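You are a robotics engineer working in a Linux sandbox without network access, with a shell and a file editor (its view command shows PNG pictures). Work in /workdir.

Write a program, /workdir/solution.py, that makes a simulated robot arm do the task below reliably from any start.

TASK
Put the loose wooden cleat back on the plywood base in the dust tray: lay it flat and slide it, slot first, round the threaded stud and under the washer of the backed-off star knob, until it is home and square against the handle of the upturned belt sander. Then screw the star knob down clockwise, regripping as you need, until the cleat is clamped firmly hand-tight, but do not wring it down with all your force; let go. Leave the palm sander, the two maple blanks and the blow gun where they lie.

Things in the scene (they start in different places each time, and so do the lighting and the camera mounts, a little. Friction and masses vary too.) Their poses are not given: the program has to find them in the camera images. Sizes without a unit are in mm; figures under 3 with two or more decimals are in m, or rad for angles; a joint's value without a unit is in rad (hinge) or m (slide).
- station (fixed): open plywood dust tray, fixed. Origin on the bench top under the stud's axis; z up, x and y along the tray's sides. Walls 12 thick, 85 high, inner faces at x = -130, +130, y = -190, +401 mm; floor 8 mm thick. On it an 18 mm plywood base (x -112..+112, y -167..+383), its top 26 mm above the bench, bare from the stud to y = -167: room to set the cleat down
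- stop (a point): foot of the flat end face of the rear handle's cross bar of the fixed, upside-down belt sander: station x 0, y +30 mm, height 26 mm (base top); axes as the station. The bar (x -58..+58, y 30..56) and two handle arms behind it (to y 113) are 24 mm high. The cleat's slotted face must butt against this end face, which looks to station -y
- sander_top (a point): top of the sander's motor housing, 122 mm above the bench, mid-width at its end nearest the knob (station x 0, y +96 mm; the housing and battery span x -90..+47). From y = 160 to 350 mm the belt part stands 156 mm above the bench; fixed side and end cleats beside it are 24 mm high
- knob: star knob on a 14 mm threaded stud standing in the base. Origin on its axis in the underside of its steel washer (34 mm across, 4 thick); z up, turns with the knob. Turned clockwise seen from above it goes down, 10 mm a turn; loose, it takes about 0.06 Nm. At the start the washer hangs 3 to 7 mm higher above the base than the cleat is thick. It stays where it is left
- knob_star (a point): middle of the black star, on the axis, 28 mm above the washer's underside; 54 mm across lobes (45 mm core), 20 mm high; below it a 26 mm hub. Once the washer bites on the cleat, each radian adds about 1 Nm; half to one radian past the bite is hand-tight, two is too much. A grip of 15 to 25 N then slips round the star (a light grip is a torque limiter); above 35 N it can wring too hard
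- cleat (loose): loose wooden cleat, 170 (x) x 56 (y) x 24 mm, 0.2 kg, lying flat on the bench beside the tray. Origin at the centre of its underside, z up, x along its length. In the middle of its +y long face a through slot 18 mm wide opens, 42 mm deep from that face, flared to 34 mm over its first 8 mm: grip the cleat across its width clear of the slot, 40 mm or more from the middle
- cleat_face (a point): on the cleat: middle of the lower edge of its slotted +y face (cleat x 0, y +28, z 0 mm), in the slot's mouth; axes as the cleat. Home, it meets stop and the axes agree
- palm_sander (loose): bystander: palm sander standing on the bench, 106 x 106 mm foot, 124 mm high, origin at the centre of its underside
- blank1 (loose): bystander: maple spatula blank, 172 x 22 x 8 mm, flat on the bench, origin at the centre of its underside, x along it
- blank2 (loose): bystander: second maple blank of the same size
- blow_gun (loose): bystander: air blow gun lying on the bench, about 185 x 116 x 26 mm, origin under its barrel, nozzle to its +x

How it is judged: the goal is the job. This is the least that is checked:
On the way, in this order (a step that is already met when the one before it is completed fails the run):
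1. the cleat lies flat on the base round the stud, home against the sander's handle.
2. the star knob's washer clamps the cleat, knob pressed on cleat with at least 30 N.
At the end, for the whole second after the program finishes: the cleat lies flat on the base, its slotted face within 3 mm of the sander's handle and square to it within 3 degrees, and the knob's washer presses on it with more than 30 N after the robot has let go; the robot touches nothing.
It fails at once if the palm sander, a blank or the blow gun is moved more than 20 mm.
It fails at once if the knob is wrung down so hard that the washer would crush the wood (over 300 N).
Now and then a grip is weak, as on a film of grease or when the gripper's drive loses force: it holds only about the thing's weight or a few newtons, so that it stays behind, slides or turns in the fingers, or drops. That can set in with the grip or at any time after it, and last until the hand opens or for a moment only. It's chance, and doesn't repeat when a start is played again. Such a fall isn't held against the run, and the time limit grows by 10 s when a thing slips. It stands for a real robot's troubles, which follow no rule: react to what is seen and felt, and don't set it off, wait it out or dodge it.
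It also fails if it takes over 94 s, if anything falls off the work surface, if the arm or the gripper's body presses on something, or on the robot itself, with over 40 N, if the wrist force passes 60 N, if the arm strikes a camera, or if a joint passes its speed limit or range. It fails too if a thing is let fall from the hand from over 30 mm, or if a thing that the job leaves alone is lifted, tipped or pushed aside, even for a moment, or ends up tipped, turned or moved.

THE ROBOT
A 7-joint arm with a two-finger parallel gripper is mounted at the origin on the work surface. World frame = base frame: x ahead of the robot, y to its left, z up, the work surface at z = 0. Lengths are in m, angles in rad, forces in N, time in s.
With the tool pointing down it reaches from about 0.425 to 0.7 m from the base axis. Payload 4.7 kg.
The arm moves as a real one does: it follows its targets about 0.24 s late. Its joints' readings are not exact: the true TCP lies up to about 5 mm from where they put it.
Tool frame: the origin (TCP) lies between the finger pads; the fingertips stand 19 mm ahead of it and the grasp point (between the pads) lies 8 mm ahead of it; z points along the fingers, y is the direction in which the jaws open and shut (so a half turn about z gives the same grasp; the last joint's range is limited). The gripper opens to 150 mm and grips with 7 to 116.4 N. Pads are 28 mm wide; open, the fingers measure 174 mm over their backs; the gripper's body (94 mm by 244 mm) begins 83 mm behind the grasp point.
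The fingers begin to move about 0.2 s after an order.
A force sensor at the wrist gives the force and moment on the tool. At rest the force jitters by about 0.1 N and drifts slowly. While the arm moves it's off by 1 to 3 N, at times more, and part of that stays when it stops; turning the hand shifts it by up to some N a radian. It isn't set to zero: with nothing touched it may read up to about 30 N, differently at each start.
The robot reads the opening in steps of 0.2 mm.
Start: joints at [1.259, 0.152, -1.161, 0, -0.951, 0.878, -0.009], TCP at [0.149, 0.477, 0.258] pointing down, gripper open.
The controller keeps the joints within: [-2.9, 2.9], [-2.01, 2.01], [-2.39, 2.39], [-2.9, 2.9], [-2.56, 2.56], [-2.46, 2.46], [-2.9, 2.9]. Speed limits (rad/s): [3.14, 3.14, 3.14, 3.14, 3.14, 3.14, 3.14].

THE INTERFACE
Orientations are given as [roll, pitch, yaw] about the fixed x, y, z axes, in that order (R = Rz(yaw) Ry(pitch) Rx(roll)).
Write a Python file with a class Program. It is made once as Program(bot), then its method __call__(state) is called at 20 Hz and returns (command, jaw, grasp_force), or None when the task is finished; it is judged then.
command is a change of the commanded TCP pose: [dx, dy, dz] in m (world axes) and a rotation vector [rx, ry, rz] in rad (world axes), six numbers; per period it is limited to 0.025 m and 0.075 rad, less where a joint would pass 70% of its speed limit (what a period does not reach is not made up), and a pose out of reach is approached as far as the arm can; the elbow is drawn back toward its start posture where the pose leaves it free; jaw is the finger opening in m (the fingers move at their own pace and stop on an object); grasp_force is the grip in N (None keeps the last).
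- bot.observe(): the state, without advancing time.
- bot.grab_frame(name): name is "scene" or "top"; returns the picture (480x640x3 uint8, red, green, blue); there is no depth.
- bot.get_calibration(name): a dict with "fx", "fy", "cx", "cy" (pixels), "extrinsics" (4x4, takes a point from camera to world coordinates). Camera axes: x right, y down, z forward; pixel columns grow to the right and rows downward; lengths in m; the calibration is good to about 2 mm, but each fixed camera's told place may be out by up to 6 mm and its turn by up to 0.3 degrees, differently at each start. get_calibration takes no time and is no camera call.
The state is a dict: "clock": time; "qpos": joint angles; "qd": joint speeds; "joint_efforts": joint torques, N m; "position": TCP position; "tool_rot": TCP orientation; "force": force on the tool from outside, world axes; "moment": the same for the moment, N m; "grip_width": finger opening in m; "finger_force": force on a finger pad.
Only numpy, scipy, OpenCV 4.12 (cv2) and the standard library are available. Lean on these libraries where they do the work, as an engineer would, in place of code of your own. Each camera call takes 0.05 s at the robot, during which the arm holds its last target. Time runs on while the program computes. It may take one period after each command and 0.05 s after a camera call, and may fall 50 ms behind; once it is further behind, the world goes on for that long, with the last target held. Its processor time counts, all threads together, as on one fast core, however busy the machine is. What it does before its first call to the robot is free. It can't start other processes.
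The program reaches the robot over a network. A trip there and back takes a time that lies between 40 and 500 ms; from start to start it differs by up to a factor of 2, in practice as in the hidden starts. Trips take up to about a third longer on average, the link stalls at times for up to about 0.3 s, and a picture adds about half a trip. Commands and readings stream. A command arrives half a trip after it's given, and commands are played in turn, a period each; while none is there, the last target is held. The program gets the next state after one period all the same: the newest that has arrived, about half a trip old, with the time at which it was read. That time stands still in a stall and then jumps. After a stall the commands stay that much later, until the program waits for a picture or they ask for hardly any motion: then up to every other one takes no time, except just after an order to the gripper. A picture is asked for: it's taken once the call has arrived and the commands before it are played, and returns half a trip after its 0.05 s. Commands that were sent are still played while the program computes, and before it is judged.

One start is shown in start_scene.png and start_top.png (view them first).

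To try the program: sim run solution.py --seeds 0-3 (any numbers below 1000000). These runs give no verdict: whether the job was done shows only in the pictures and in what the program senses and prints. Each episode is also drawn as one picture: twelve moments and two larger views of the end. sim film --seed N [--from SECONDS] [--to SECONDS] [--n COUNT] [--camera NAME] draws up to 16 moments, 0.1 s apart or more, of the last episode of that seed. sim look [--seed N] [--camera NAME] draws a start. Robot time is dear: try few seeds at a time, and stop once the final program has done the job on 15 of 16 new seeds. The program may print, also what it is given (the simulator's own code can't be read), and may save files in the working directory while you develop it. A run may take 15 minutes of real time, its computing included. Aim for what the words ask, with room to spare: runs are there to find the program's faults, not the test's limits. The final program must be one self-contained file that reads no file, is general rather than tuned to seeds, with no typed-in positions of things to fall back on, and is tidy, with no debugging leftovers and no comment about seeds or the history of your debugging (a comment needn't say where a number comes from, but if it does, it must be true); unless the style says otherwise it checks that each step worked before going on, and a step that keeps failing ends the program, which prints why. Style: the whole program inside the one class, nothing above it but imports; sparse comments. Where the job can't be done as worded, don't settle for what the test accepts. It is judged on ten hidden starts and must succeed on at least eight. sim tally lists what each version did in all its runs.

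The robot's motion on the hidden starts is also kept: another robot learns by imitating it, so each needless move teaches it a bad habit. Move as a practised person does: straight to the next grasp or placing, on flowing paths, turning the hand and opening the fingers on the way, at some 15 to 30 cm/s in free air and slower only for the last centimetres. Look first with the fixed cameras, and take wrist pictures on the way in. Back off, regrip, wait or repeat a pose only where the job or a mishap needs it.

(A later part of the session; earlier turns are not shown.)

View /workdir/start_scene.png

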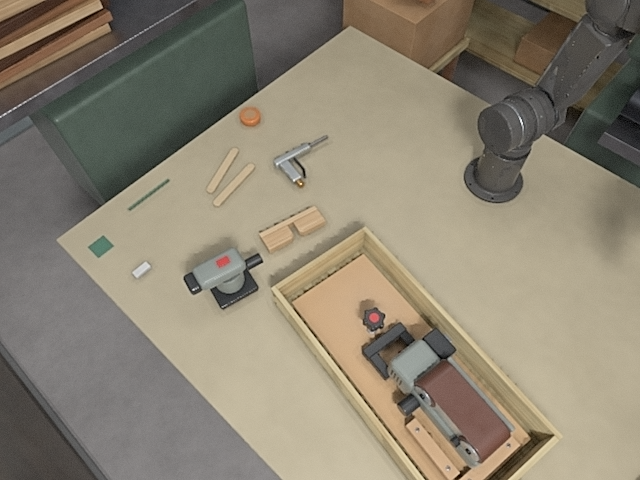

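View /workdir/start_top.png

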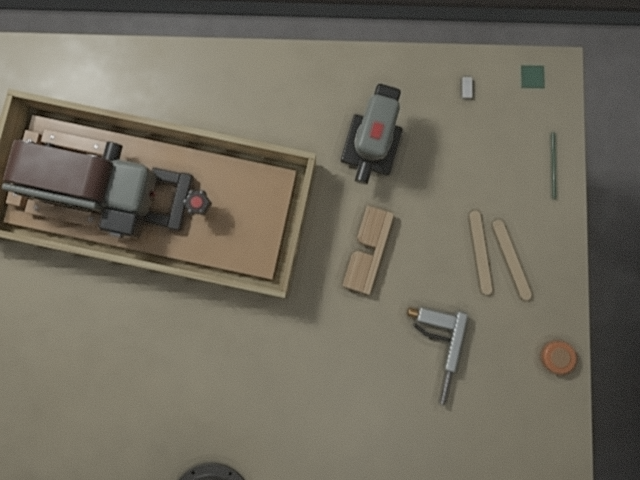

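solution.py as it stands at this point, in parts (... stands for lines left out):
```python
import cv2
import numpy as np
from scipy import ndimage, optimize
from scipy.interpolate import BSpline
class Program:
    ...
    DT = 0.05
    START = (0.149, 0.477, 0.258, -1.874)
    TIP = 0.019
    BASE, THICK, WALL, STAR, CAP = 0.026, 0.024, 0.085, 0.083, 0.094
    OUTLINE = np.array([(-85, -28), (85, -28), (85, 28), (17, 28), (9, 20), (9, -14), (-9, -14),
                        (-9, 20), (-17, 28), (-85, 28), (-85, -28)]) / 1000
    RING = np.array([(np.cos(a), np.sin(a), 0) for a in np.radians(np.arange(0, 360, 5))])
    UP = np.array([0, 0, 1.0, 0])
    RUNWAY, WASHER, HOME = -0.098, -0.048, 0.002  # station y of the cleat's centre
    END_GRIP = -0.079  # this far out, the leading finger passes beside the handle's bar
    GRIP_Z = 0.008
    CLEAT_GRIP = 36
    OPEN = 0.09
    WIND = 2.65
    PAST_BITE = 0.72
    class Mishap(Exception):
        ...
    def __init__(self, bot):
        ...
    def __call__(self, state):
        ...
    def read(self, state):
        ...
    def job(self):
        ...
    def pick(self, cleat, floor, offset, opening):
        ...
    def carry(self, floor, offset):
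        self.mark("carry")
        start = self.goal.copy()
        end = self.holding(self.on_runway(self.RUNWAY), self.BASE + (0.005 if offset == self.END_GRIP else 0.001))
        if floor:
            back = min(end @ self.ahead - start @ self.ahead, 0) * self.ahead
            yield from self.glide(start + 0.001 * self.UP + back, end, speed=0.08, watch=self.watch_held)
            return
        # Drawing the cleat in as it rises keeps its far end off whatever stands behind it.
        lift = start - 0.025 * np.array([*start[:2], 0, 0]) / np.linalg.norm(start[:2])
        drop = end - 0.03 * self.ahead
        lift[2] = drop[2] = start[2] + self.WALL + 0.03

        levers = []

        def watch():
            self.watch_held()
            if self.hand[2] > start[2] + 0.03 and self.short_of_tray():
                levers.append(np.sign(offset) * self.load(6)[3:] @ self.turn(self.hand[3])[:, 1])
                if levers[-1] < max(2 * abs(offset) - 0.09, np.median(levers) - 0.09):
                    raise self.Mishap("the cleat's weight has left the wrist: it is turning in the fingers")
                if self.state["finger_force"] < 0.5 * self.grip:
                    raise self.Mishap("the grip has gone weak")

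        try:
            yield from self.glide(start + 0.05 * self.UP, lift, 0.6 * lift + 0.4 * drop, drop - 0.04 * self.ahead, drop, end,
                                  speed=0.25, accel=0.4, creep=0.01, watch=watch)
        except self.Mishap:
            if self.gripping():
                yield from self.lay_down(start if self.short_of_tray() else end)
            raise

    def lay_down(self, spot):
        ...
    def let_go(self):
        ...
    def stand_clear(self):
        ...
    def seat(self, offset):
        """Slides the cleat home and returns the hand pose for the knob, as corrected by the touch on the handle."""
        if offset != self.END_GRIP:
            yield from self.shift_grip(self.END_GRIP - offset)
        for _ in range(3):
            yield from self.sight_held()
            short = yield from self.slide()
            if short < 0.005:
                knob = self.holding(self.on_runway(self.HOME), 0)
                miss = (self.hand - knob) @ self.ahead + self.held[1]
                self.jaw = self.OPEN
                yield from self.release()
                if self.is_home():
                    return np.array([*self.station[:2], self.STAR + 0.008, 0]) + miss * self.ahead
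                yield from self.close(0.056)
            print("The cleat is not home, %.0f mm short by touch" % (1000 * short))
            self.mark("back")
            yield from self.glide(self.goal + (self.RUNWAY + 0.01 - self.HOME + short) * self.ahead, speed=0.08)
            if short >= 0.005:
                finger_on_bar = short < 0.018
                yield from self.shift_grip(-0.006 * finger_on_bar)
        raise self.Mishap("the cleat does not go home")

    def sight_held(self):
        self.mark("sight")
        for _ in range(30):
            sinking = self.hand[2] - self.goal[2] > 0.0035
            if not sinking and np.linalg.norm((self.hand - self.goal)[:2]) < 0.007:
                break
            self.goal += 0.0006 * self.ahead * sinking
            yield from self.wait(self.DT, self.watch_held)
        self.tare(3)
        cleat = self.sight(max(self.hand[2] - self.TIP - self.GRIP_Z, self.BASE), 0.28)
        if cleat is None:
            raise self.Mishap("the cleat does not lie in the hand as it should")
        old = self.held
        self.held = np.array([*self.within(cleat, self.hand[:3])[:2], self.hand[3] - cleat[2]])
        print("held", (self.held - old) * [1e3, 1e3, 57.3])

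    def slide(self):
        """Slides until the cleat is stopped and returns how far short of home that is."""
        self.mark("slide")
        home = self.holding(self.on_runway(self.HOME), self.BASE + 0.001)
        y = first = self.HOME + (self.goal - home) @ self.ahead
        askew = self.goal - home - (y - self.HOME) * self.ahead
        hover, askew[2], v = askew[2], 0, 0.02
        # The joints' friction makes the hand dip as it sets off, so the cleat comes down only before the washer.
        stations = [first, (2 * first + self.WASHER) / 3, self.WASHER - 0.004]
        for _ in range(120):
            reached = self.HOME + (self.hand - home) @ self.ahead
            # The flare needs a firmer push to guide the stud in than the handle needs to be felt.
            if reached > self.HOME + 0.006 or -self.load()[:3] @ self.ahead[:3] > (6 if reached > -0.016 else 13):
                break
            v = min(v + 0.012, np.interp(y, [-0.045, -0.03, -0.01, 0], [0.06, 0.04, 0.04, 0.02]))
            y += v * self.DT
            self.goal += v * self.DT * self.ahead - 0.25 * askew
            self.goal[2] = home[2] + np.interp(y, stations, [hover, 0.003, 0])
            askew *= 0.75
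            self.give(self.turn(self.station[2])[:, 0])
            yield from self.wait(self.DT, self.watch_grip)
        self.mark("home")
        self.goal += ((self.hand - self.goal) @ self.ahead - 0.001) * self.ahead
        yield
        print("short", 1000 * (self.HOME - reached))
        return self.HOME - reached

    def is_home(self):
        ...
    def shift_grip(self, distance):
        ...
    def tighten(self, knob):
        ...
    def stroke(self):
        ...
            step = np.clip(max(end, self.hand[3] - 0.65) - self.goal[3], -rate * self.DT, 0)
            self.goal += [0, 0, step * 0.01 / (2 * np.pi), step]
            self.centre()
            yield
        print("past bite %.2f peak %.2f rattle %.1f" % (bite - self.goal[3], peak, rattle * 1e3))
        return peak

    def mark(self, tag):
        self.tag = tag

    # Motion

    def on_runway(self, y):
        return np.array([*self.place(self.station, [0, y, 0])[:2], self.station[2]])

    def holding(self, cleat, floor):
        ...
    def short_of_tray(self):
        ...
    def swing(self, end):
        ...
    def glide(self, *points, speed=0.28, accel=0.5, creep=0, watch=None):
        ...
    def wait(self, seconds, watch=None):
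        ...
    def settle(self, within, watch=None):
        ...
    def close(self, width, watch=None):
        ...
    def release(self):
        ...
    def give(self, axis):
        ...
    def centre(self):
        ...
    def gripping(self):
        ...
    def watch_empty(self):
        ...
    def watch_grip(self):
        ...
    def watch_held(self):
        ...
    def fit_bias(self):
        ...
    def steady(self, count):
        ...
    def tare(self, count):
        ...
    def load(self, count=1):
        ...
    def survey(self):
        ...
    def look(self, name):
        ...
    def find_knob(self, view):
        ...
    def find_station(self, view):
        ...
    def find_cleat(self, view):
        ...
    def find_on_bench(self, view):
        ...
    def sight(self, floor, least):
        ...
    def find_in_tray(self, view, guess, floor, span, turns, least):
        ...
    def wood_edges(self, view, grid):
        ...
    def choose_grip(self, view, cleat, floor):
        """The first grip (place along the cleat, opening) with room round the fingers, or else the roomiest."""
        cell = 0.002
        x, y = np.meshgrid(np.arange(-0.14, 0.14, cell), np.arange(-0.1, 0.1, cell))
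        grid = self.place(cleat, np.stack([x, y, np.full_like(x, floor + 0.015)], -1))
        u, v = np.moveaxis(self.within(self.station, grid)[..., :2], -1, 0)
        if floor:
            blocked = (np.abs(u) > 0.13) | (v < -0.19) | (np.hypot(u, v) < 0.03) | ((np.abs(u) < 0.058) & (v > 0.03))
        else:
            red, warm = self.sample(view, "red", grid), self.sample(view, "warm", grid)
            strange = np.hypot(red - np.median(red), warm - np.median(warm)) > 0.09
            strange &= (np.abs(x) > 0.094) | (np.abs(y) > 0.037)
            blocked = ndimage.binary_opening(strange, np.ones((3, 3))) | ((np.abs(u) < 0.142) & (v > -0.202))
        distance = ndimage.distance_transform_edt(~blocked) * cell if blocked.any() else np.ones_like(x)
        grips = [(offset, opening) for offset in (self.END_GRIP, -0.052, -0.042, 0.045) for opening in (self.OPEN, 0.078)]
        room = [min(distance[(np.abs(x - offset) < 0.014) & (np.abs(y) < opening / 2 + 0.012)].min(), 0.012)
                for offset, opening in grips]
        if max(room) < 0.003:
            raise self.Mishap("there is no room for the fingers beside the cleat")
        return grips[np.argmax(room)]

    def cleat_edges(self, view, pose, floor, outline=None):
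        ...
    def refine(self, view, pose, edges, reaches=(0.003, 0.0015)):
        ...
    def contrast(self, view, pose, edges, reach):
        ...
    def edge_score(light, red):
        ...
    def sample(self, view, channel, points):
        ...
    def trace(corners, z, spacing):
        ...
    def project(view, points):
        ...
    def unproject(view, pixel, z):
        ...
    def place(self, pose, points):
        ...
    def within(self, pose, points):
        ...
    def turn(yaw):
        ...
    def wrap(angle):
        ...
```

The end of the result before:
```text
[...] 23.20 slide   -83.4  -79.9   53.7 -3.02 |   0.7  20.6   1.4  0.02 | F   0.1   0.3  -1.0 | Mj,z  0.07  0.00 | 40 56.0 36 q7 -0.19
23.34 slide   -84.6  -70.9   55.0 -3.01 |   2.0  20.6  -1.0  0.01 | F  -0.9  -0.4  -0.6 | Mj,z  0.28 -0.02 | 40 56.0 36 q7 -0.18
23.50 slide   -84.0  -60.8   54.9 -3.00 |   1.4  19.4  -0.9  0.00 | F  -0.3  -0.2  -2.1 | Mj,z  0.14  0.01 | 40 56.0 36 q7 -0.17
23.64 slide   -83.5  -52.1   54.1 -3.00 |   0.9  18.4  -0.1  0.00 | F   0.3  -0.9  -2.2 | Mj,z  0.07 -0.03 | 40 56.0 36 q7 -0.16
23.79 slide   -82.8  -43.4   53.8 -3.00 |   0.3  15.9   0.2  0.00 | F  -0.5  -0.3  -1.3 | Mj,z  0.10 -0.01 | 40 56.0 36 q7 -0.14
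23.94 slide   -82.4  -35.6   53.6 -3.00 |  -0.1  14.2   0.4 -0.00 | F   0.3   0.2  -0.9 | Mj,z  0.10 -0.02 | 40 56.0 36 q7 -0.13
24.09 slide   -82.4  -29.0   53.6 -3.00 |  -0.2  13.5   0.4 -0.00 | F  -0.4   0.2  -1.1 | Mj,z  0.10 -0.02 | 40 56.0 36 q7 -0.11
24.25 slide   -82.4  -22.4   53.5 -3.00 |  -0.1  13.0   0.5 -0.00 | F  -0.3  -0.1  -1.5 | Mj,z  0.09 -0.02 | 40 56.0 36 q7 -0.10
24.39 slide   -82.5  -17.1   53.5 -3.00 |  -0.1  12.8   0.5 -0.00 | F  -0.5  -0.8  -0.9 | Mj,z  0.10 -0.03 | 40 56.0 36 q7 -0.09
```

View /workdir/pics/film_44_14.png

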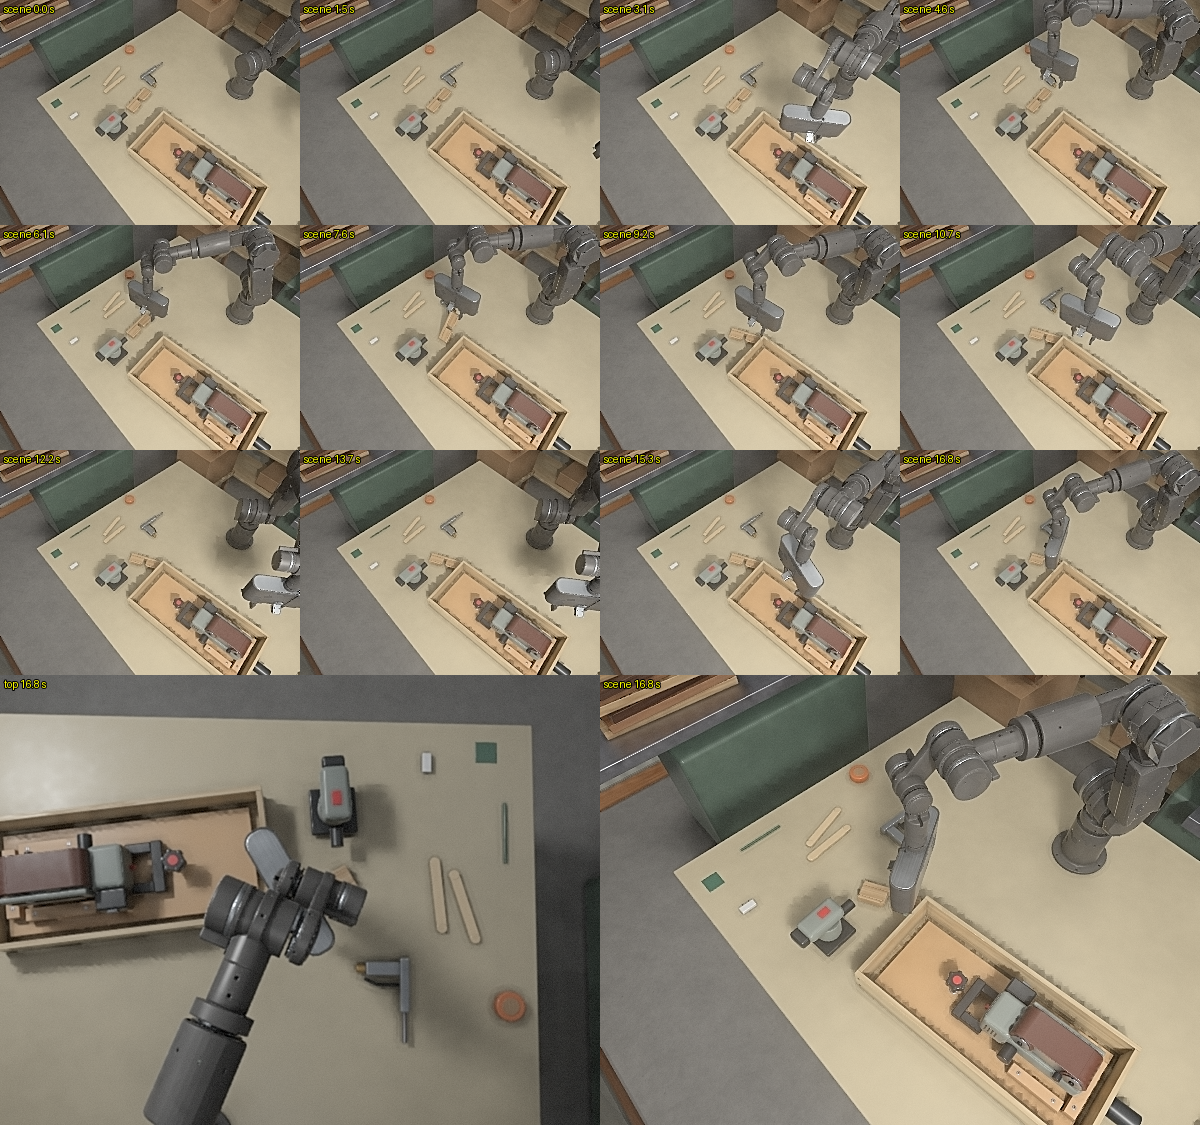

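```bash
cd /workdir; python3 - <<'E'
import re
s=open('solution.py').read()
def rep(a,b):
    global s
    assert a in s,a
    s=s.replace(a,b)
rep('''                    raise self.Mishap("the cleat's weight has left the wrist: it is turning in the fingers")
                if self.state["finger_force"] < 0.5 * self.grip:
                    raise self.Mishap("the grip has gone weak")
''','''                    raise self.Mishap("the cleat is turning in the fingers")
''')
rep('''            self.watch_held()
            if self.hand[2] > start[2] + 0.03''','''            self.watch_held()
            if self.state["finger_force"] < 0.5 * self.grip:
                raise self.Mishap("the grip has gone weak")
            if self.hand[2] > start[2] + 0.03''')
rep('''        levers = []

        def watch():
''','''        levers = []

        def watch():
            """A cleat that is held level loads the wrist with the moment of its 2 N about the jaws' axis."""
''')
rep("((np.abs(u) < 0.142) & (v > -0.202))","((np.abs(u) < 0.157) & (v > -0.217))")
rep("(np.abs(u) > 0.13) | (v < -0.19) |","(np.abs(u) > 0.12) | (v < -0.18) |")
rep("-0.042, 0.045)","-0.042, 0.045, 0.065)")
rep("if not sinking and np.linalg.norm((self.hand - self.goal)[:2]) < 0.007:","if not sinking and np.linalg.norm((self.hand - self.goal)[:2]) < 0.007 and abs(self.state[\"qd\"][0]) < 0.07:")
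rep("if short < 0.005:","if short < 0.007:")
rep("if short >= 0.005:","if short >= 0.007:")
rep("reached > self.HOME + 0.006","reached > self.HOME + 0.008")
rep("[0.06, 0.04, 0.04, 0.02]","[0.075, 0.048, 0.048, 0.02]")
s=re.sub(r'\n +self\.mark\("\w+"\)','',s)
rep('''    def mark(self, tag):
        self.tag = tag

''','')
s=re.sub(r'\n +self\.dbg = \w+','',s)
s=re.sub(r'\n +print\("(held|short|gap|past bite|fresh|bench)[^\n]*','',s)
open('solution.py','w').write(s)
s=open('devtail.py').read()
s+='''    def slide(s):
        s.tag='slide'; r = yield from Base.slide(s); s.tag='home'; print('held',(s.held+[.079,0,np.pi])*[1e3,1e3,57.3],'short %.1f'%(r*1e3)); return r
    def stroke(s):
        s.tag='turn'; r = yield from Base.stroke(s); s.tag='open'; print('peak %.2f q7 %.2f'%(r,s.state['qpos'][6])); return r
def _tag(name,t):
    f = getattr(Base, name)
    def g(s, *a, **k):
        s.tag = t
        return (yield from f(s, *a, **k))
    setattr(Program, name, g)
for n,t in dict(pick='pick',carry='carry',lay_down='lay',let_go='letgo',stand_clear='clear',sight_held='sight',shift_grip='shift',tighten='wind').items(): _tag(n,t)
'''
open('devtail.py','w').write(s)
E
cat solution.py; awk 'length>120' solution.py
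```

```text
import cv2
import numpy as np
from scipy import ndimage, optimize
from scipy.interpolate import BSpline


class Program:
    """Seats the cleat round the stud and screws the star knob down on it.

    Poses of things are (x, y, yaw); hand poses are (x, y, z, yaw) with the tool pointing down.
    The steps are generators that yield once per control period.
    """

    DT = 0.05
    START = (0.149, 0.477, 0.258, -1.874)
    TIP = 0.019
    BASE, THICK, WALL, STAR, CAP = 0.026, 0.024, 0.085, 0.083, 0.094
    OUTLINE = np.array([(-85, -28), (85, -28), (85, 28), (17, 28), (9, 20), (9, -14), (-9, -14),
                        (-9, 20), (-17, 28), (-85, 28), (-85, -28)]) / 1000
    RING = np.array([(np.cos(a), np.sin(a), 0) for a in np.radians(np.arange(0, 360, 5))])
    UP = np.array([0, 0, 1.0, 0])
    RUNWAY, WASHER, HOME = -0.098, -0.048, 0.002  # station y of the cleat's centre
    END_GRIP = -0.079  # this far out, the leading finger passes beside the handle's bar
    GRIP_Z = 0.008
    CLEAT_GRIP = 36
    OPEN = 0.09
    WIND = 2.65
    PAST_BITE = 0.72

    class Mishap(Exception):
        pass

    def __init__(self, bot):
        self.bot = bot
        self.goal = np.array(self.START)
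        self.sent = self.goal.copy()
        self.jaw, self.grip = 0.15, self.CLEAT_GRIP
        self.shift = {"top": 0, "scene": 0}
        self.recent, self.free_air = [], []
        self.steps = self.job()

    def __call__(self, state):
        self.read(state)
        self.recent = [*self.recent[-9:], np.array([self.hand[3], *state["force"], *state["moment"]])]
        try:
            next(self.steps)
        except StopIteration:
            return None
        except self.Mishap as why:
            print("Stopped:", why)
            return None
        step = self.goal - self.sent
        step /= max(1, np.linalg.norm(step[:3]) / 0.018, abs(step[3]) / 0.072)
        self.sent += step
        return [*step[:3], 0, 0, step[3]], self.jaw, self.grip

    def read(self, state):
        self.state = state
        self.hand = np.array([*state["position"], self.sent[3] + self.wrap(state["tool_rot"][2] - self.sent[3])])

    # The job

    def job(self):
        view = self.survey()
        for attempt in range(4):
            if attempt:
                yield from self.stand_clear()
                view = self.look("top")
            cleat, floor = self.find_cleat(view)
            offset, opening = self.choose_grip(view, cleat, floor)
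            try:
                yield from self.pick(cleat, floor, offset, opening)
                yield from self.carry(floor, offset)
                knob = yield from self.seat(offset)
                break
            except self.Mishap as why:
                print("Mishap:", why)
                yield from self.let_go()
        else:
            raise self.Mishap("the cleat could not be seated")
        yield from self.tighten(knob)

    def pick(self, cleat, floor, offset, opening):
        self.jaw, self.grip = opening, self.CLEAT_GRIP
        self.held = np.array([offset, 0, -np.pi])
        grasp = self.holding(cleat, floor)
        short = np.array([*(self.goal - grasp)[:2], 0, 0])
        short /= np.linalg.norm(short)
        above = grasp + (0.16 - floor) * self.UP + 0.016 * short
        yield from self.glide(*self.swing(above), above, grasp + 0.08 * self.UP + 0.006 * short, grasp,
                              accel=0.45, watch=self.watch_empty)
        yield from self.settle(0.005, self.watch_empty)
        self.jaw = 0.04
        yield from self.wait(0.2, self.watch_empty)
        self.fit_bias()
        yield from self.close(0.056)

    def carry(self, floor, offset):
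        start = self.goal.copy()
        end = self.holding(self.on_runway(self.RUNWAY), self.BASE + (0.005 if offset == self.END_GRIP else 0.001))
        if floor:
            back = min(end @ self.ahead - start @ self.ahead, 0) * self.ahead
            yield from self.glide(start + 0.001 * self.UP + back, end, speed=0.08, watch=self.watch_held)
            return
        # Drawing the cleat in as it rises keeps its far end off whatever stands behind it.
        lift = start - 0.025 * np.array([*start[:2], 0, 0]) / np.linalg.norm(start[:2])
        drop = end - 0.03 * self.ahead
        lift[2] = drop[2] = start[2] + self.WALL + 0.03

        levers = []

        def watch():
            """A cleat that is held level loads the wrist with the moment of its 2 N about the jaws' axis."""
            self.watch_held()
            if self.state["finger_force"] < 0.5 * self.grip:
                raise self.Mishap("the grip has gone weak")
            if self.hand[2] > start[2] + 0.03 and self.short_of_tray():
                levers.append(np.sign(offset) * self.load(6)[3:] @ self.turn(self.hand[3])[:, 1])
                if levers[-1] < max(2 * abs(offset) - 0.09, np.median(levers) - 0.09):
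                    raise self.Mishap("the cleat is turning in the fingers")

        try:
            yield from self.glide(start + 0.05 * self.UP, lift, 0.6 * lift + 0.4 * drop, drop - 0.04 * self.ahead, drop, end,
                                  speed=0.25, accel=0.4, creep=0.01, watch=watch)
        except self.Mishap:
            if self.gripping():
                yield from self.lay_down(start if self.short_of_tray() else end)
            raise

    def lay_down(self, spot):
        """Lowers a slipped cleat in a light grip, in which it pivots flat."""
        self.goal = self.hand.copy()
        height = max(min(self.hand[2], spot[2] + 0.1), spot[2] + 0.02)
        yield from self.glide([*spot[:2], height, spot[3]], speed=0.15, watch=self.watch_grip)
        yield from self.settle(0.02, self.watch_grip)
        self.grip = 18
        yield from self.glide(spot + 0.003 * self.UP, speed=0.07, accel=0.2, watch=self.watch_held)
        yield from self.settle(0.004, self.watch_held)

    def let_go(self):
        self.goal = self.hand + (0 if self.gripping() else 0.03) * self.UP
        self.jaw = max(self.jaw, 0.075)
        yield from self.release()

    def stand_clear(self):
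        bearing = np.arctan2(self.station[1], self.station[0]) + 0.6
        away = np.array([0.52 * np.cos(bearing), 0.52 * np.sin(bearing), 0.24, bearing - np.pi])
        yield from self.glide(self.goal + 0.06 * self.UP, [*self.goal[:2], 0.24, self.goal[3]], away, creep=0.01)
        yield from self.settle(0.03)

    def seat(self, offset):
        """Slides the cleat home and returns the hand pose for the knob, as corrected by the touch on the handle."""
        if offset != self.END_GRIP:
            yield from self.shift_grip(self.END_GRIP - offset)
        for _ in range(3):
            yield from self.sight_held()
            short = yield from self.slide()
            if short < 0.007:
                knob = self.holding(self.on_runway(self.HOME), 0)
                miss = (self.hand - knob) @ self.ahead + self.held[1]
                self.jaw = self.OPEN
                yield from self.release()
                if self.is_home():
                    return np.array([*self.station[:2], self.STAR + 0.008, 0]) + miss * self.ahead
                yield from self.close(0.056)
            print("The cleat is not home, %.0f mm short by touch" % (1000 * short))
            yield from self.glide(self.goal + (self.RUNWAY + 0.01 - self.HOME + short) * self.ahead, speed=0.08)
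            if short >= 0.007:
                finger_on_bar = short < 0.018
                yield from self.shift_grip(-0.006 * finger_on_bar)
        raise self.Mishap("the cleat does not go home")

    def sight_held(self):
        for _ in range(30):
            sinking = self.hand[2] - self.goal[2] > 0.0035
            if not sinking and np.linalg.norm((self.hand - self.goal)[:2]) < 0.007 and abs(self.state["qd"][0]) < 0.07:
                break
            self.goal += 0.0006 * self.ahead * sinking
            yield from self.wait(self.DT, self.watch_held)
        self.tare(3)
        cleat = self.sight(max(self.hand[2] - self.TIP - self.GRIP_Z, self.BASE), 0.28)
        if cleat is None:
            raise self.Mishap("the cleat does not lie in the hand as it should")
        old = self.held
        self.held = np.array([*self.within(cleat, self.hand[:3])[:2], self.hand[3] - cleat[2]])

    def slide(self):
        """Slides until the cleat is stopped and returns how far short of home that is."""
        home = self.holding(self.on_runway(self.HOME), self.BASE + 0.001)
        y = first = self.HOME + (self.goal - home) @ self.ahead
        askew = self.goal - home - (y - self.HOME) * self.ahead
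        hover, askew[2], v = askew[2], 0, 0.02
        # The joints' friction makes the hand dip as it sets off, so the cleat comes down only before the washer.
        stations = [first, (2 * first + self.WASHER) / 3, self.WASHER - 0.004]
        for _ in range(120):
            reached = self.HOME + (self.hand - home) @ self.ahead
            # The flare needs a firmer push to guide the stud in than the handle needs to be felt.
            if reached > self.HOME + 0.008 or -self.load()[:3] @ self.ahead[:3] > (6 if reached > -0.016 else 13):
                break
            v = min(v + 0.012, np.interp(y, [-0.045, -0.03, -0.01, 0], [0.075, 0.048, 0.048, 0.02]))
            y += v * self.DT
            self.goal += v * self.DT * self.ahead - 0.25 * askew
            self.goal[2] = home[2] + np.interp(y, stations, [hover, 0.003, 0])
            askew *= 0.75
            self.give(self.turn(self.station[2])[:, 0])
            yield from self.wait(self.DT, self.watch_grip)
        self.goal += ((self.hand - self.goal) @ self.ahead - 0.001) * self.ahead
        yield
        return self.HOME - reached

    def is_home(self):
        cleat = self.sight(self.BASE, 0.2)
        if cleat is None:
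            raise self.Mishap("the cleat is not to be seen by the handle")
        gaps = self.HOME - self.within(self.station, self.place(cleat, [[0, 0, 0], [0.058, 0, 0]]))[:, 1]
        return gaps.max() < 0.0025

    def shift_grip(self, distance):
        yield from self.settle(0.008)
        self.jaw = 0.076
        yield from self.release()
        self.goal[2] = self.BASE + self.GRIP_Z + self.TIP
        yield from self.glide(self.goal + [*(distance * self.turn(self.station[2])[:, 0]), 0], speed=0.1)
        yield from self.settle(0.006)
        self.held[0] += distance
        yield from self.close(0.056)

    def tighten(self, knob):
        # Wound back this far, the wrist can run the knob down in one stroke.
        knob[3] = np.arctan2(knob[1], knob[0]) - np.pi + self.WIND
        clear = knob + 0.04 * self.UP
        rise = np.array([*self.goal[:2], clear[2], self.goal[3] + 0.3])
        yield from self.glide(self.goal + 0.03 * self.UP, rise, clear - [0, 0, 0, 1.3], clear - [0, 0, 0, 0.5], knob,
                              watch=self.watch_empty)
        yield from self.settle(0.008, self.watch_empty)
        for grip in (22, 25, 28, 30, 30):
            self.grip, self.jaw = grip, 0.04
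            yield from self.wait(0.2, self.watch_empty)
            self.fit_bias()
            torque = yield from self.stroke()
            self.jaw = self.OPEN
            yield from self.release()
            if torque > 0.6:
                yield from self.glide(self.goal + 0.07 * self.UP, speed=0.2)
                yield from self.settle(0.015)
                return
            print("Regripping the knob at %.2f Nm" % torque)
            yaw = min(knob[3], self.goal[3] + 2) if torque > 0.3 else knob[3]
            yield from self.glide([*knob[:2], knob[2] - 0.003, yaw], watch=self.watch_empty)
            yield from self.settle(0.008, self.watch_empty)
        raise self.Mishap("the knob does not come tight")

    def stroke(self):
        """Turns the knob until it is tight, slips or the wrist runs out; returns the torque that it took."""
        yield from self.close(0.051, self.centre)
        rate, peak, bite = 0, 0, -np.inf
        width, rattle = self.state["grip_width"], 0
        for _ in range(200):
            torque = self.load(2)[5]
            peak = max(peak, torque)
            if torque > 0.2:
                bite = max(bite, self.hand[3] + (torque - 0.06) / 1.5)
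            elif peak < 0.35:
                bite = -np.inf
            end = max(bite - self.PAST_BITE, self.hand[3] - (2.83 - self.state["qpos"][6]))
            # Lobes that run past the pads work the fingers in and out.
            if abs(self.state["grip_width"] - width) > 0.001:
                rattle, width = rattle + abs(self.state["grip_width"] - width), self.state["grip_width"]
            if self.hand[3] < end + 0.04 or rattle > 0.008 or self.state["finger_force"] < 0.4 * self.grip:
                break
            rate = min(rate + 0.15, 1.2)
            step = np.clip(max(end, self.hand[3] - 0.65) - self.goal[3], -rate * self.DT, 0)
            self.goal += [0, 0, step * 0.01 / (2 * np.pi), step]
            self.centre()
            yield
        return peak

    # Motion

    def on_runway(self, y):
        return np.array([*self.place(self.station, [0, y, 0])[:2], self.station[2]])

    def holding(self, cleat, floor):
        """The hand pose at which the held cleat has the given pose and height."""
        return np.array([*self.place(cleat, [*self.held[:2], floor + self.GRIP_Z + self.TIP]), cleat[2] + self.held[2]])

    def short_of_tray(self):
        return self.within(self.station, self.hand[:3])[1] < -0.19

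    def swing(self, end):
        """Waypoints on an arc about the robot's base, high enough to clear the belt sander."""
        a, b = (np.array([np.hypot(*p[:2]), np.arctan2(p[1], p[0]), p[2], p[3]]) for p in (self.goal, end))
        points = np.linspace(a, b, int(abs(b[1] - a[1]) / 0.35) + 2)[1:-1]
        return [np.array([r * np.cos(t), r * np.sin(t), max(z, 0.215), yaw]) for r, t, z, yaw in points]

    def glide(self, *points, speed=0.28, accel=0.5, creep=0, watch=None):
        scale = np.array([1, 1, 1, 0.2])
        controls = np.array([self.goal, *points]) * scale
        k = min(2, len(points))
        knots = np.r_[[0] * k, np.linspace(0, 1, len(controls) - k + 1), [1] * k]
        path = BSpline(knots, controls, k)(np.linspace(0, 1, 300))
        length = np.r_[0, np.cumsum(np.linalg.norm(np.diff(path, axis=0), axis=1))]
        done = v = 0
        while done < length[-1] - 1e-6:
            v = min(v + accel * self.DT, speed if done >= creep else 0.035, np.sqrt(2 * accel * (length[-1] - done)))
            done += v * self.DT
            self.goal = np.array([np.interp(done, length, axis) for axis in path.T]) / scale
            yield from self.wait(self.DT, watch)

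    def wait(self, seconds, watch=None):
        for _ in range(round(seconds / self.DT)):
            yield
            if watch:
                watch()

    def settle(self, within, watch=None):
        for _ in range(30):
            if np.linalg.norm((self.goal - self.hand) * [1, 1, 1, 0.1]) < within:
                return
< truncated lines 320-369 >
...pend(self.recent[-1])

    def watch_grip(self):
        if not self.gripping():
            raise self.Mishap("the cleat has left the fingers")

    def watch_held(self):
        self.watch_grip()
        if np.linalg.norm(self.load(2)[:3]) > 16:
            raise self.Mishap("the cleat has run into something")

    def fit_bias(self):
        """Part of the sensor's offset turns with the hand, so it is fitted against yaw."""
        data = np.array(self.free_air)
        yaw = data[:, 0]
        spin = np.stack([yaw ** 0, np.exp(1j * yaw)], 1)
        force, moment = np.linalg.lstsq(spin, data[:, [1, 4]] + 1j * data[:, [2, 5]], rcond=None)[0][1]
        waves = np.stack([yaw ** 0, np.cos(yaw), np.sin(yaw)], 1)
        twist = np.linalg.lstsq(waves, data[:, 6], rcond=None)[0][1:] @ [1, -1j]
        self.turning_bias = np.array([force, -1j * force, 0, moment, -1j * moment, twist])
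        self.tare(3)

    def steady(self, count):
        data = np.array(self.recent[-count:])
        return np.mean(data[:, 1:] - np.real(np.exp(1j * data[:, :1]) * self.turning_bias), 0)

    def tare(self, count):
        self.zero = self.steady(count)

    def load(self, count=1):
        return self.steady(count) - self.zero

    # Vision

    def survey(self):
        views = {name: self.look(name) for name in ("top", "scene")}
        found = {name: self.find_station(view) for name, view in views.items()}
        top, scene = found["top"], found["scene"]
        scene[2] = top[2] + self.wrap(scene[2] - top[2])
        if np.linalg.norm((top - scene) * [1, 1, 0.5]) > 0.03:
            raise self.Mishap("the cameras disagree on where the tray is")
        self.station = (top + scene) / 2
        self.ahead = np.array([*self.turn(self.station[2])[:, 1], 0])
        self.first = views
        self.shift = {name: np.array([*(self.station - pose)[:2], 0]) for name, pose in found.items()}
        for name, view in views.items():
            view["eye"] = view["eye"] + self.shift[name]
        return views["top"]

    def look(self, name):
        rgb = cv2.GaussianBlur(self.bot.grab_frame(name).astype(np.float32), (0, 0), 0.6)
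        r, g, b = cv2.split(cv2.log(rgb + 6))
        camera = self.bot.get_calibration(name)
        eye = camera["extrinsics"][:3, 3] + self.shift[name]
        return dict(camera, name=name, eye=eye, light=(r + g + b) / 3, red=r - g, warm=r - b)

    def find_knob(self, view):
        red = view["red"]
        spot = cv2.GaussianBlur(red, (0, 0), 2.5) - cv2.GaussianBlur(red, (0, 0), 7)
        best, found = 0.1, None
        for v, u in np.argwhere((spot == cv2.dilate(spot, np.ones((15, 15)))) & (spot > 0.12)):
            weight = np.clip(cv2.getRectSubPix(red, (19, 19), (float(u), float(v))) / red[v, u] - 0.5, 0, 0.2)
            down, right = np.array(ndimage.center_of_mass(weight + 1e-9)) - 9
            p = self.unproject(view, (u + right, v + down), self.CAP)
            score = min(np.percentile(self.sample(view, channel, p + 0.005 * self.RING)
                                      - self.sample(view, channel, p + 0.018 * self.RING), 25)
                        for channel in ("red", "light"))
            if score > best:
                best, found = score, p
        if found is None:
            raise self.Mishap("the knob's red cap is not to be seen")
        return found

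    def find_station(self, view):
        knob = self.find_knob(view)
        rims = [self.trace([(-x, 0.2), (-x, y), (x, y), (x, 0.2)], z, 0.008)
                for x, y, z in ((0.142, -0.202, self.WALL), (0.130, -0.190, self.WALL), (0.112, -0.167, self.BASE))]
        points, normals = (np.vstack(part) for part in zip(*rims))
        edges = np.vstack([points, points]), np.vstack([normals, -normals]), np.ones(2 * len(points))
        bar = self.trace([(-0.05, 0.045), (0.05, 0.045)], self.BASE + self.THICK, 0.004)[0]
        poses = [np.array([knob[0], knob[1], yaw]) for yaw in np.radians(np.arange(-180, 180, 1.5))]
        poses.sort(key=lambda pose: self.sample(view, "warm", self.place(pose, bar)).mean())
        pose = max(poses[:40], key=lambda pose: self.contrast(view, pose, edges, 0.004))
        pose = self.refine(view, pose, edges)[0]
        # The side walls fix x as well as the knob does; along the tray the knob is the nearer mark.
        return np.array([*self.place(pose, self.within(pose, knob) * [0.5, 1, 0])[:2], pose[2]])

    def find_cleat(self, view):
        """The cleat's pose and the height of what it lies on."""
        cleat, floor = None, self.BASE
        if view is not self.first["top"]:
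            cleat = self.find_in_tray(view, self.on_runway(-0.08), floor, 0.09, np.arange(-180, 180, 5), 0.25)
        if cleat is None:
            cleat, floor = self.find_on_bench(view), 0
        if cleat is None:
            raise self.Mishap("the cleat is not to be seen lying flat on the bench or on the base")
        stud = self.within(cleat, [*self.station[:2], 0])
        if abs(stud[0]) < 0.02 and -0.028 < stud[1] < 0.01 and np.cos(cleat[2] - self.station[2]) < 0:
            cleat[2] += np.pi  # the knob hides the slot
        cleat[2] = self.station[2] + self.wrap(cleat[2] - self.station[2])
        if abs(np.arctan2(cleat[1], cleat[0]) - cleat[2]) > 2.7:
            raise self.Mishap("the cleat is turned further than the wrist can turn it back")
        return cleat, floor

    def find_on_bench(self, view):
        cell = 0.004
        x, y = np.meshgrid(np.arange(0.2, 0.8, cell), np.arange(-0.65, 0.4, cell))
        grid = np.stack([x, y, np.full_like(x, self.THICK / 2)], -1)
        pixels, local = self.project(view, grid), self.within(self.station, grid)
        bench = np.all((pixels > 0) & (pixels < [639, 479]), -1) & ((np.abs(local[..., 0]) > 0.15) | (local[..., 1] < -0.2))
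        red = self.sample(view, "red", grid)
        red -= np.median(red[bench])
        wood = (np.clip(red, 0, 0.1) * (bench & (red < 0.3))).astype(np.float32)
        patch = np.stack(np.meshgrid(*[np.arange(-28, 29) * cell] * 2), -1)
        found = []
        for yaw in np.radians(np.arange(-90, 90, 6)):
            size = np.abs(patch @ self.turn(yaw)[:2, :2])
            inner = np.all(size < [0.085, 0.028], -1)
            rim = np.all(size < [0.100, 0.045], -1) & ~inner
            match = cv2.filter2D(wood, -1, inner / inner.sum() - rim / rim.sum())
            k = np.unravel_index(match.argmax(), match.shape)
            found.append((match[k], x[k], y[k], yaw))
        match, *pose = max(found)
        if match < 0.028:
            return None
        fits = [self.refine(view, p, self.cleat_edges(view, p, 0)) for p in pose + np.array([[0, 0, 0], [0, 0, np.pi]])]
        pose, score = max(fits, key=lambda fit: fit[1])
        return pose if score > 0.28 else None

    def sight(self, floor, least):
        """The pose of the cleat in or by the hand, as the scene camera sees it."""
        view = self.look("scene")
        self.read(self.bot.observe())
        yaw = self.hand[3] - self.held[2]
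        guess = [*self.place([*self.hand[:2], yaw], [*-self.held[:2], 0])[:2], yaw]
        return self.find_in_tray(view, guess, floor, 0.014, np.arange(-6, 7, 2), least)

    def find_in_tray(self, view, guess, floor, span, turns, least):
        """Wood on wood: looks for the cleat's outline among the edges that the first picture did not have."""
        cell, top = 0.002, floor + self.THICK
        n = round(span / cell)
        x, y = np.meshgrid(np.arange(-n - 55, n + 56) * cell, np.arange(-n - 25, n + 26) * cell)
        plane = np.stack([x, y, np.full_like(x, top)], -1)
        outline = self.trace(self.OUTLINE, top, 0.004)
        best, found = 0, None
        for turn in np.radians(turns):
            pose = guess + np.array([0, 0, turn])
            grid = self.place(pose, plane)
            fresh = np.maximum(self.wood_edges(view, grid) - self.wood_edges(self.first[view["name"]], grid), 0)
            points, normals, weights = self.cleat_edges(view, pose, floor, outline)
            eye = self.within(pose, view["eye"])
            cells = np.rint((eye + (points - eye) * (top - eye[2]) / (points[:, 2:] - eye[2]))[:, :2] / cell).astype(int)
            sides = np.argmax(np.hstack([normals[:, 1::-1], -normals[:, 1::-1]]), 1)
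            score = np.average([fresh[side, j + 25:j + 26 + 2 * n, i + 55:i + 56 + 2 * n]
                                for (i, j), side in zip(cells, sides)], 0, weights)
            j, i = np.unravel_index(score.argmax(), score.shape)
            if score[j, i] > best:
                best, found = score[j, i], np.array([*self.place(pose, [(i - n) * cell, (j - n) * cell, 0])[:2], pose[2]])
        if best < least:
            return None
        points, normals, weights = self.cleat_edges(view, found, floor)
        wood = self.sample(view, "red", self.place(found, [points + 0.004 * normals, points - 0.004 * normals]))
        wood = (wood.min(0) > 0.07) & (wood.max(0) < 0.4)
        return self.refine(view, found, (points, normals, weights * wood), [0.0015])[0]

    def wood_edges(self, view, grid):
        light, red = self.sample(view, "light", grid), self.sample(view, "red", grid)
        wood = cv2.erode(((red > 0.07) & (red < 0.4)).astype(np.uint8), np.ones((3, 3)))
        light, red = 2 * np.array(np.gradient(light)), 2 * np.array(np.gradient(red))
        return wood * np.vstack([self.edge_score(-light, red), self.edge_score(light, red)])

    def choose_grip(self, view, cleat, floor):
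        """The first grip (place along the cleat, opening) with room round the fingers, or else the roomiest."""
        cell = 0.002
        x, y = np.meshgrid(np.arange(-0.14, 0.14, cell), np.arange(-0.1, 0.1, cell))
        grid = self.place(cleat, np.stack([x, y, np.full_like(x, floor + 0.015)], -1))
        u, v = np.moveaxis(self.within(self.station, grid)[..., :2], -1, 0)
        if floor:
            blocked = (np.abs(u) > 0.12) | (v < -0.18) | (np.hypot(u, v) < 0.03) | ((np.abs(u) < 0.058) & (v > 0.03))
        else:
            red, warm = self.sample(view, "red", grid), self.sample(view, "warm", grid)
            strange = np.hypot(red - np.median(red), warm - np.median(warm)) > 0.09
            strange &= (np.abs(x) > 0.094) | (np.abs(y) > 0.037)
            blocked = ndimage.binary_opening(strange, np.ones((3, 3))) | ((np.abs(u) < 0.157) & (v > -0.217))
        distance = ndimage.distance_transform_edt(~blocked) * cell if blocked.any() else np.ones_like(x)
        grips = [(offset, opening) for offset in (self.END_GRIP, -0.052, -0.042, 0.045, 0.065) for opening in (self.OPEN, 0.078)]
        room = [min(distance[(np.abs(x - offset) < 0.014) & (np.abs(y) < opening / 2 + 0.012)].min(), 0.012)
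                for offset, opening in grips]
        if max(room) < 0.003:
            raise self.Mishap("there is no room for the fingers beside the cleat")
        return grips[np.argmax(room)]

    def cleat_edges(self, view, pose, floor, outline=None):
        """Points, outward normals and weights along the top face's rim and the foot of the sides in view."""
        points, normals = outline or self.trace(self.OUTLINE, floor + self.THICK, 0.003)
        crease = np.sum(normals * (self.within(pose, view["eye"]) - points), 1) > 0.1
        slot = np.abs(points[:, 0]) < 0.017
        weights = np.where(crease, 0.4, 1 + slot)
        foot = crease & ~slot
        return (np.vstack([points, points[foot] - [0, 0, self.THICK]]), np.vstack([normals, normals[foot]]),
                np.r_[weights, np.full(foot.sum(), 0.6)])

    def refine(self, view, pose, edges, reaches=(0.003, 0.0015)):
        for reach in reaches:
            simplex = pose + np.vstack([np.zeros(3), np.diag([reach, reach, 10 * reach])])
            fit = optimize.minimize(lambda p: -self.contrast(view, p, edges, reach), pose, method="Nelder-Mead",
                                    options=dict(initial_simplex=simplex, xatol=2e-4, fatol=1e-3, maxfev=90))
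            pose = fit.x
        return pose, -fit.fun

    def contrast(self, view, pose, edges, reach):
        points, normals, weights = edges
        sides = self.place(pose, [points + reach * normals, points - reach * normals])
        light, red = self.sample(view, "light", sides), self.sample(view, "red", sides)
        return self.edge_score(light[1] - light[0], red[1] - red[0]) @ weights / len(weights)

    @staticmethod
    def edge_score(light, red):
        """Saturates for strong edges and favours those that are brighter on the inside."""
        step = np.hypot(light, 3 * red) * np.where(light > 0, 1, 0.3)
        return step / (step + 0.25)

    def sample(self, view, channel, points):
        pixels = self.project(view, points)
        return ndimage.map_coordinates(view[channel], [pixels[..., 1], pixels[..., 0]], order=1, mode="nearest")

    # Geometry

    @staticmethod
    def trace(corners, z, spacing):
        points, normals = [], []
        for a, b in zip(corners[:-1], corners[1:]):
            a, b = np.array([*a, z]), np.array([*b, z])
            length = np.linalg.norm(b - a)
            n = max(int(length / spacing), 1)
            points += [a + (b - a) * (k + 0.5) / n for k in range(n)]
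            normals += [np.cross(b - a, [0, 0, 1]) / length] * n
        return np.array(points), np.array(normals)

    @staticmethod
    def project(view, points):
        q = (points - view["eye"]) @ view["extrinsics"][:3, :3]
        return q[..., :2] / q[..., 2:] * [view["fx"], view["fy"]] + [view["cx"], view["cy"]]

    @staticmethod
    def unproject(view, pixel, z):
        ray = view["extrinsics"][:3, :3] @ [(pixel[0] - view["cx"]) / view["fx"], (pixel[1] - view["cy"]) / view["fy"], 1]
        return view["eye"] + ray * (z - view["eye"][2]) / ray[2]

    def place(self, pose, points):
        return np.asarray(points) @ self.turn(pose[2]).T + [pose[0], pose[1], 0]

    def within(self, pose, points):
        return (np.asarray(points) - [pose[0], pose[1], 0]) @ self.turn(pose[2])

    @staticmethod
    def turn(yaw):
        c, s = np.cos(yaw), np.sin(yaw)
        return np.array([[c, -s, 0], [s, c, 0], [0, 0, 1]])

    @staticmethod
    def wrap(angle):
        return (angle + np.pi) % (2 * np.pi) - np.pi
            yield from self.glide(start + 0.05 * self.UP, lift, 0.6 * lift + 0.4 * drop, drop - 0.04 * self.ahead, drop, end,
        bench = np.all((pixels > 0) & (pixels < [639, 479]), -1) & ((np.abs(local[..., 0]) > 0.15) | (local[..., 1] < -0.2))
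            cells = np.rint((eye + (points - eye) * (top - eye[2]) / (points[:, 2:] - eye[2]))[:, :2] / cell).astype(int)
                best, found = score[j, i], np.array([*self.place(pose, [(i - n) * cell, (j - n) * cell, 0])[:2], pose[2]])
        grips = [(offset, opening) for offset in (self.END_GRIP, -0.052, -0.042, 0.045, 0.065) for opening in (self.OPEN, 0.078)]
        ray = view["extrinsics"][:3, :3] @ [(pixel[0] - view["cx"]) / view["fx"], (pixel[1] - view["cy"]) / view["fy"], 1]
```

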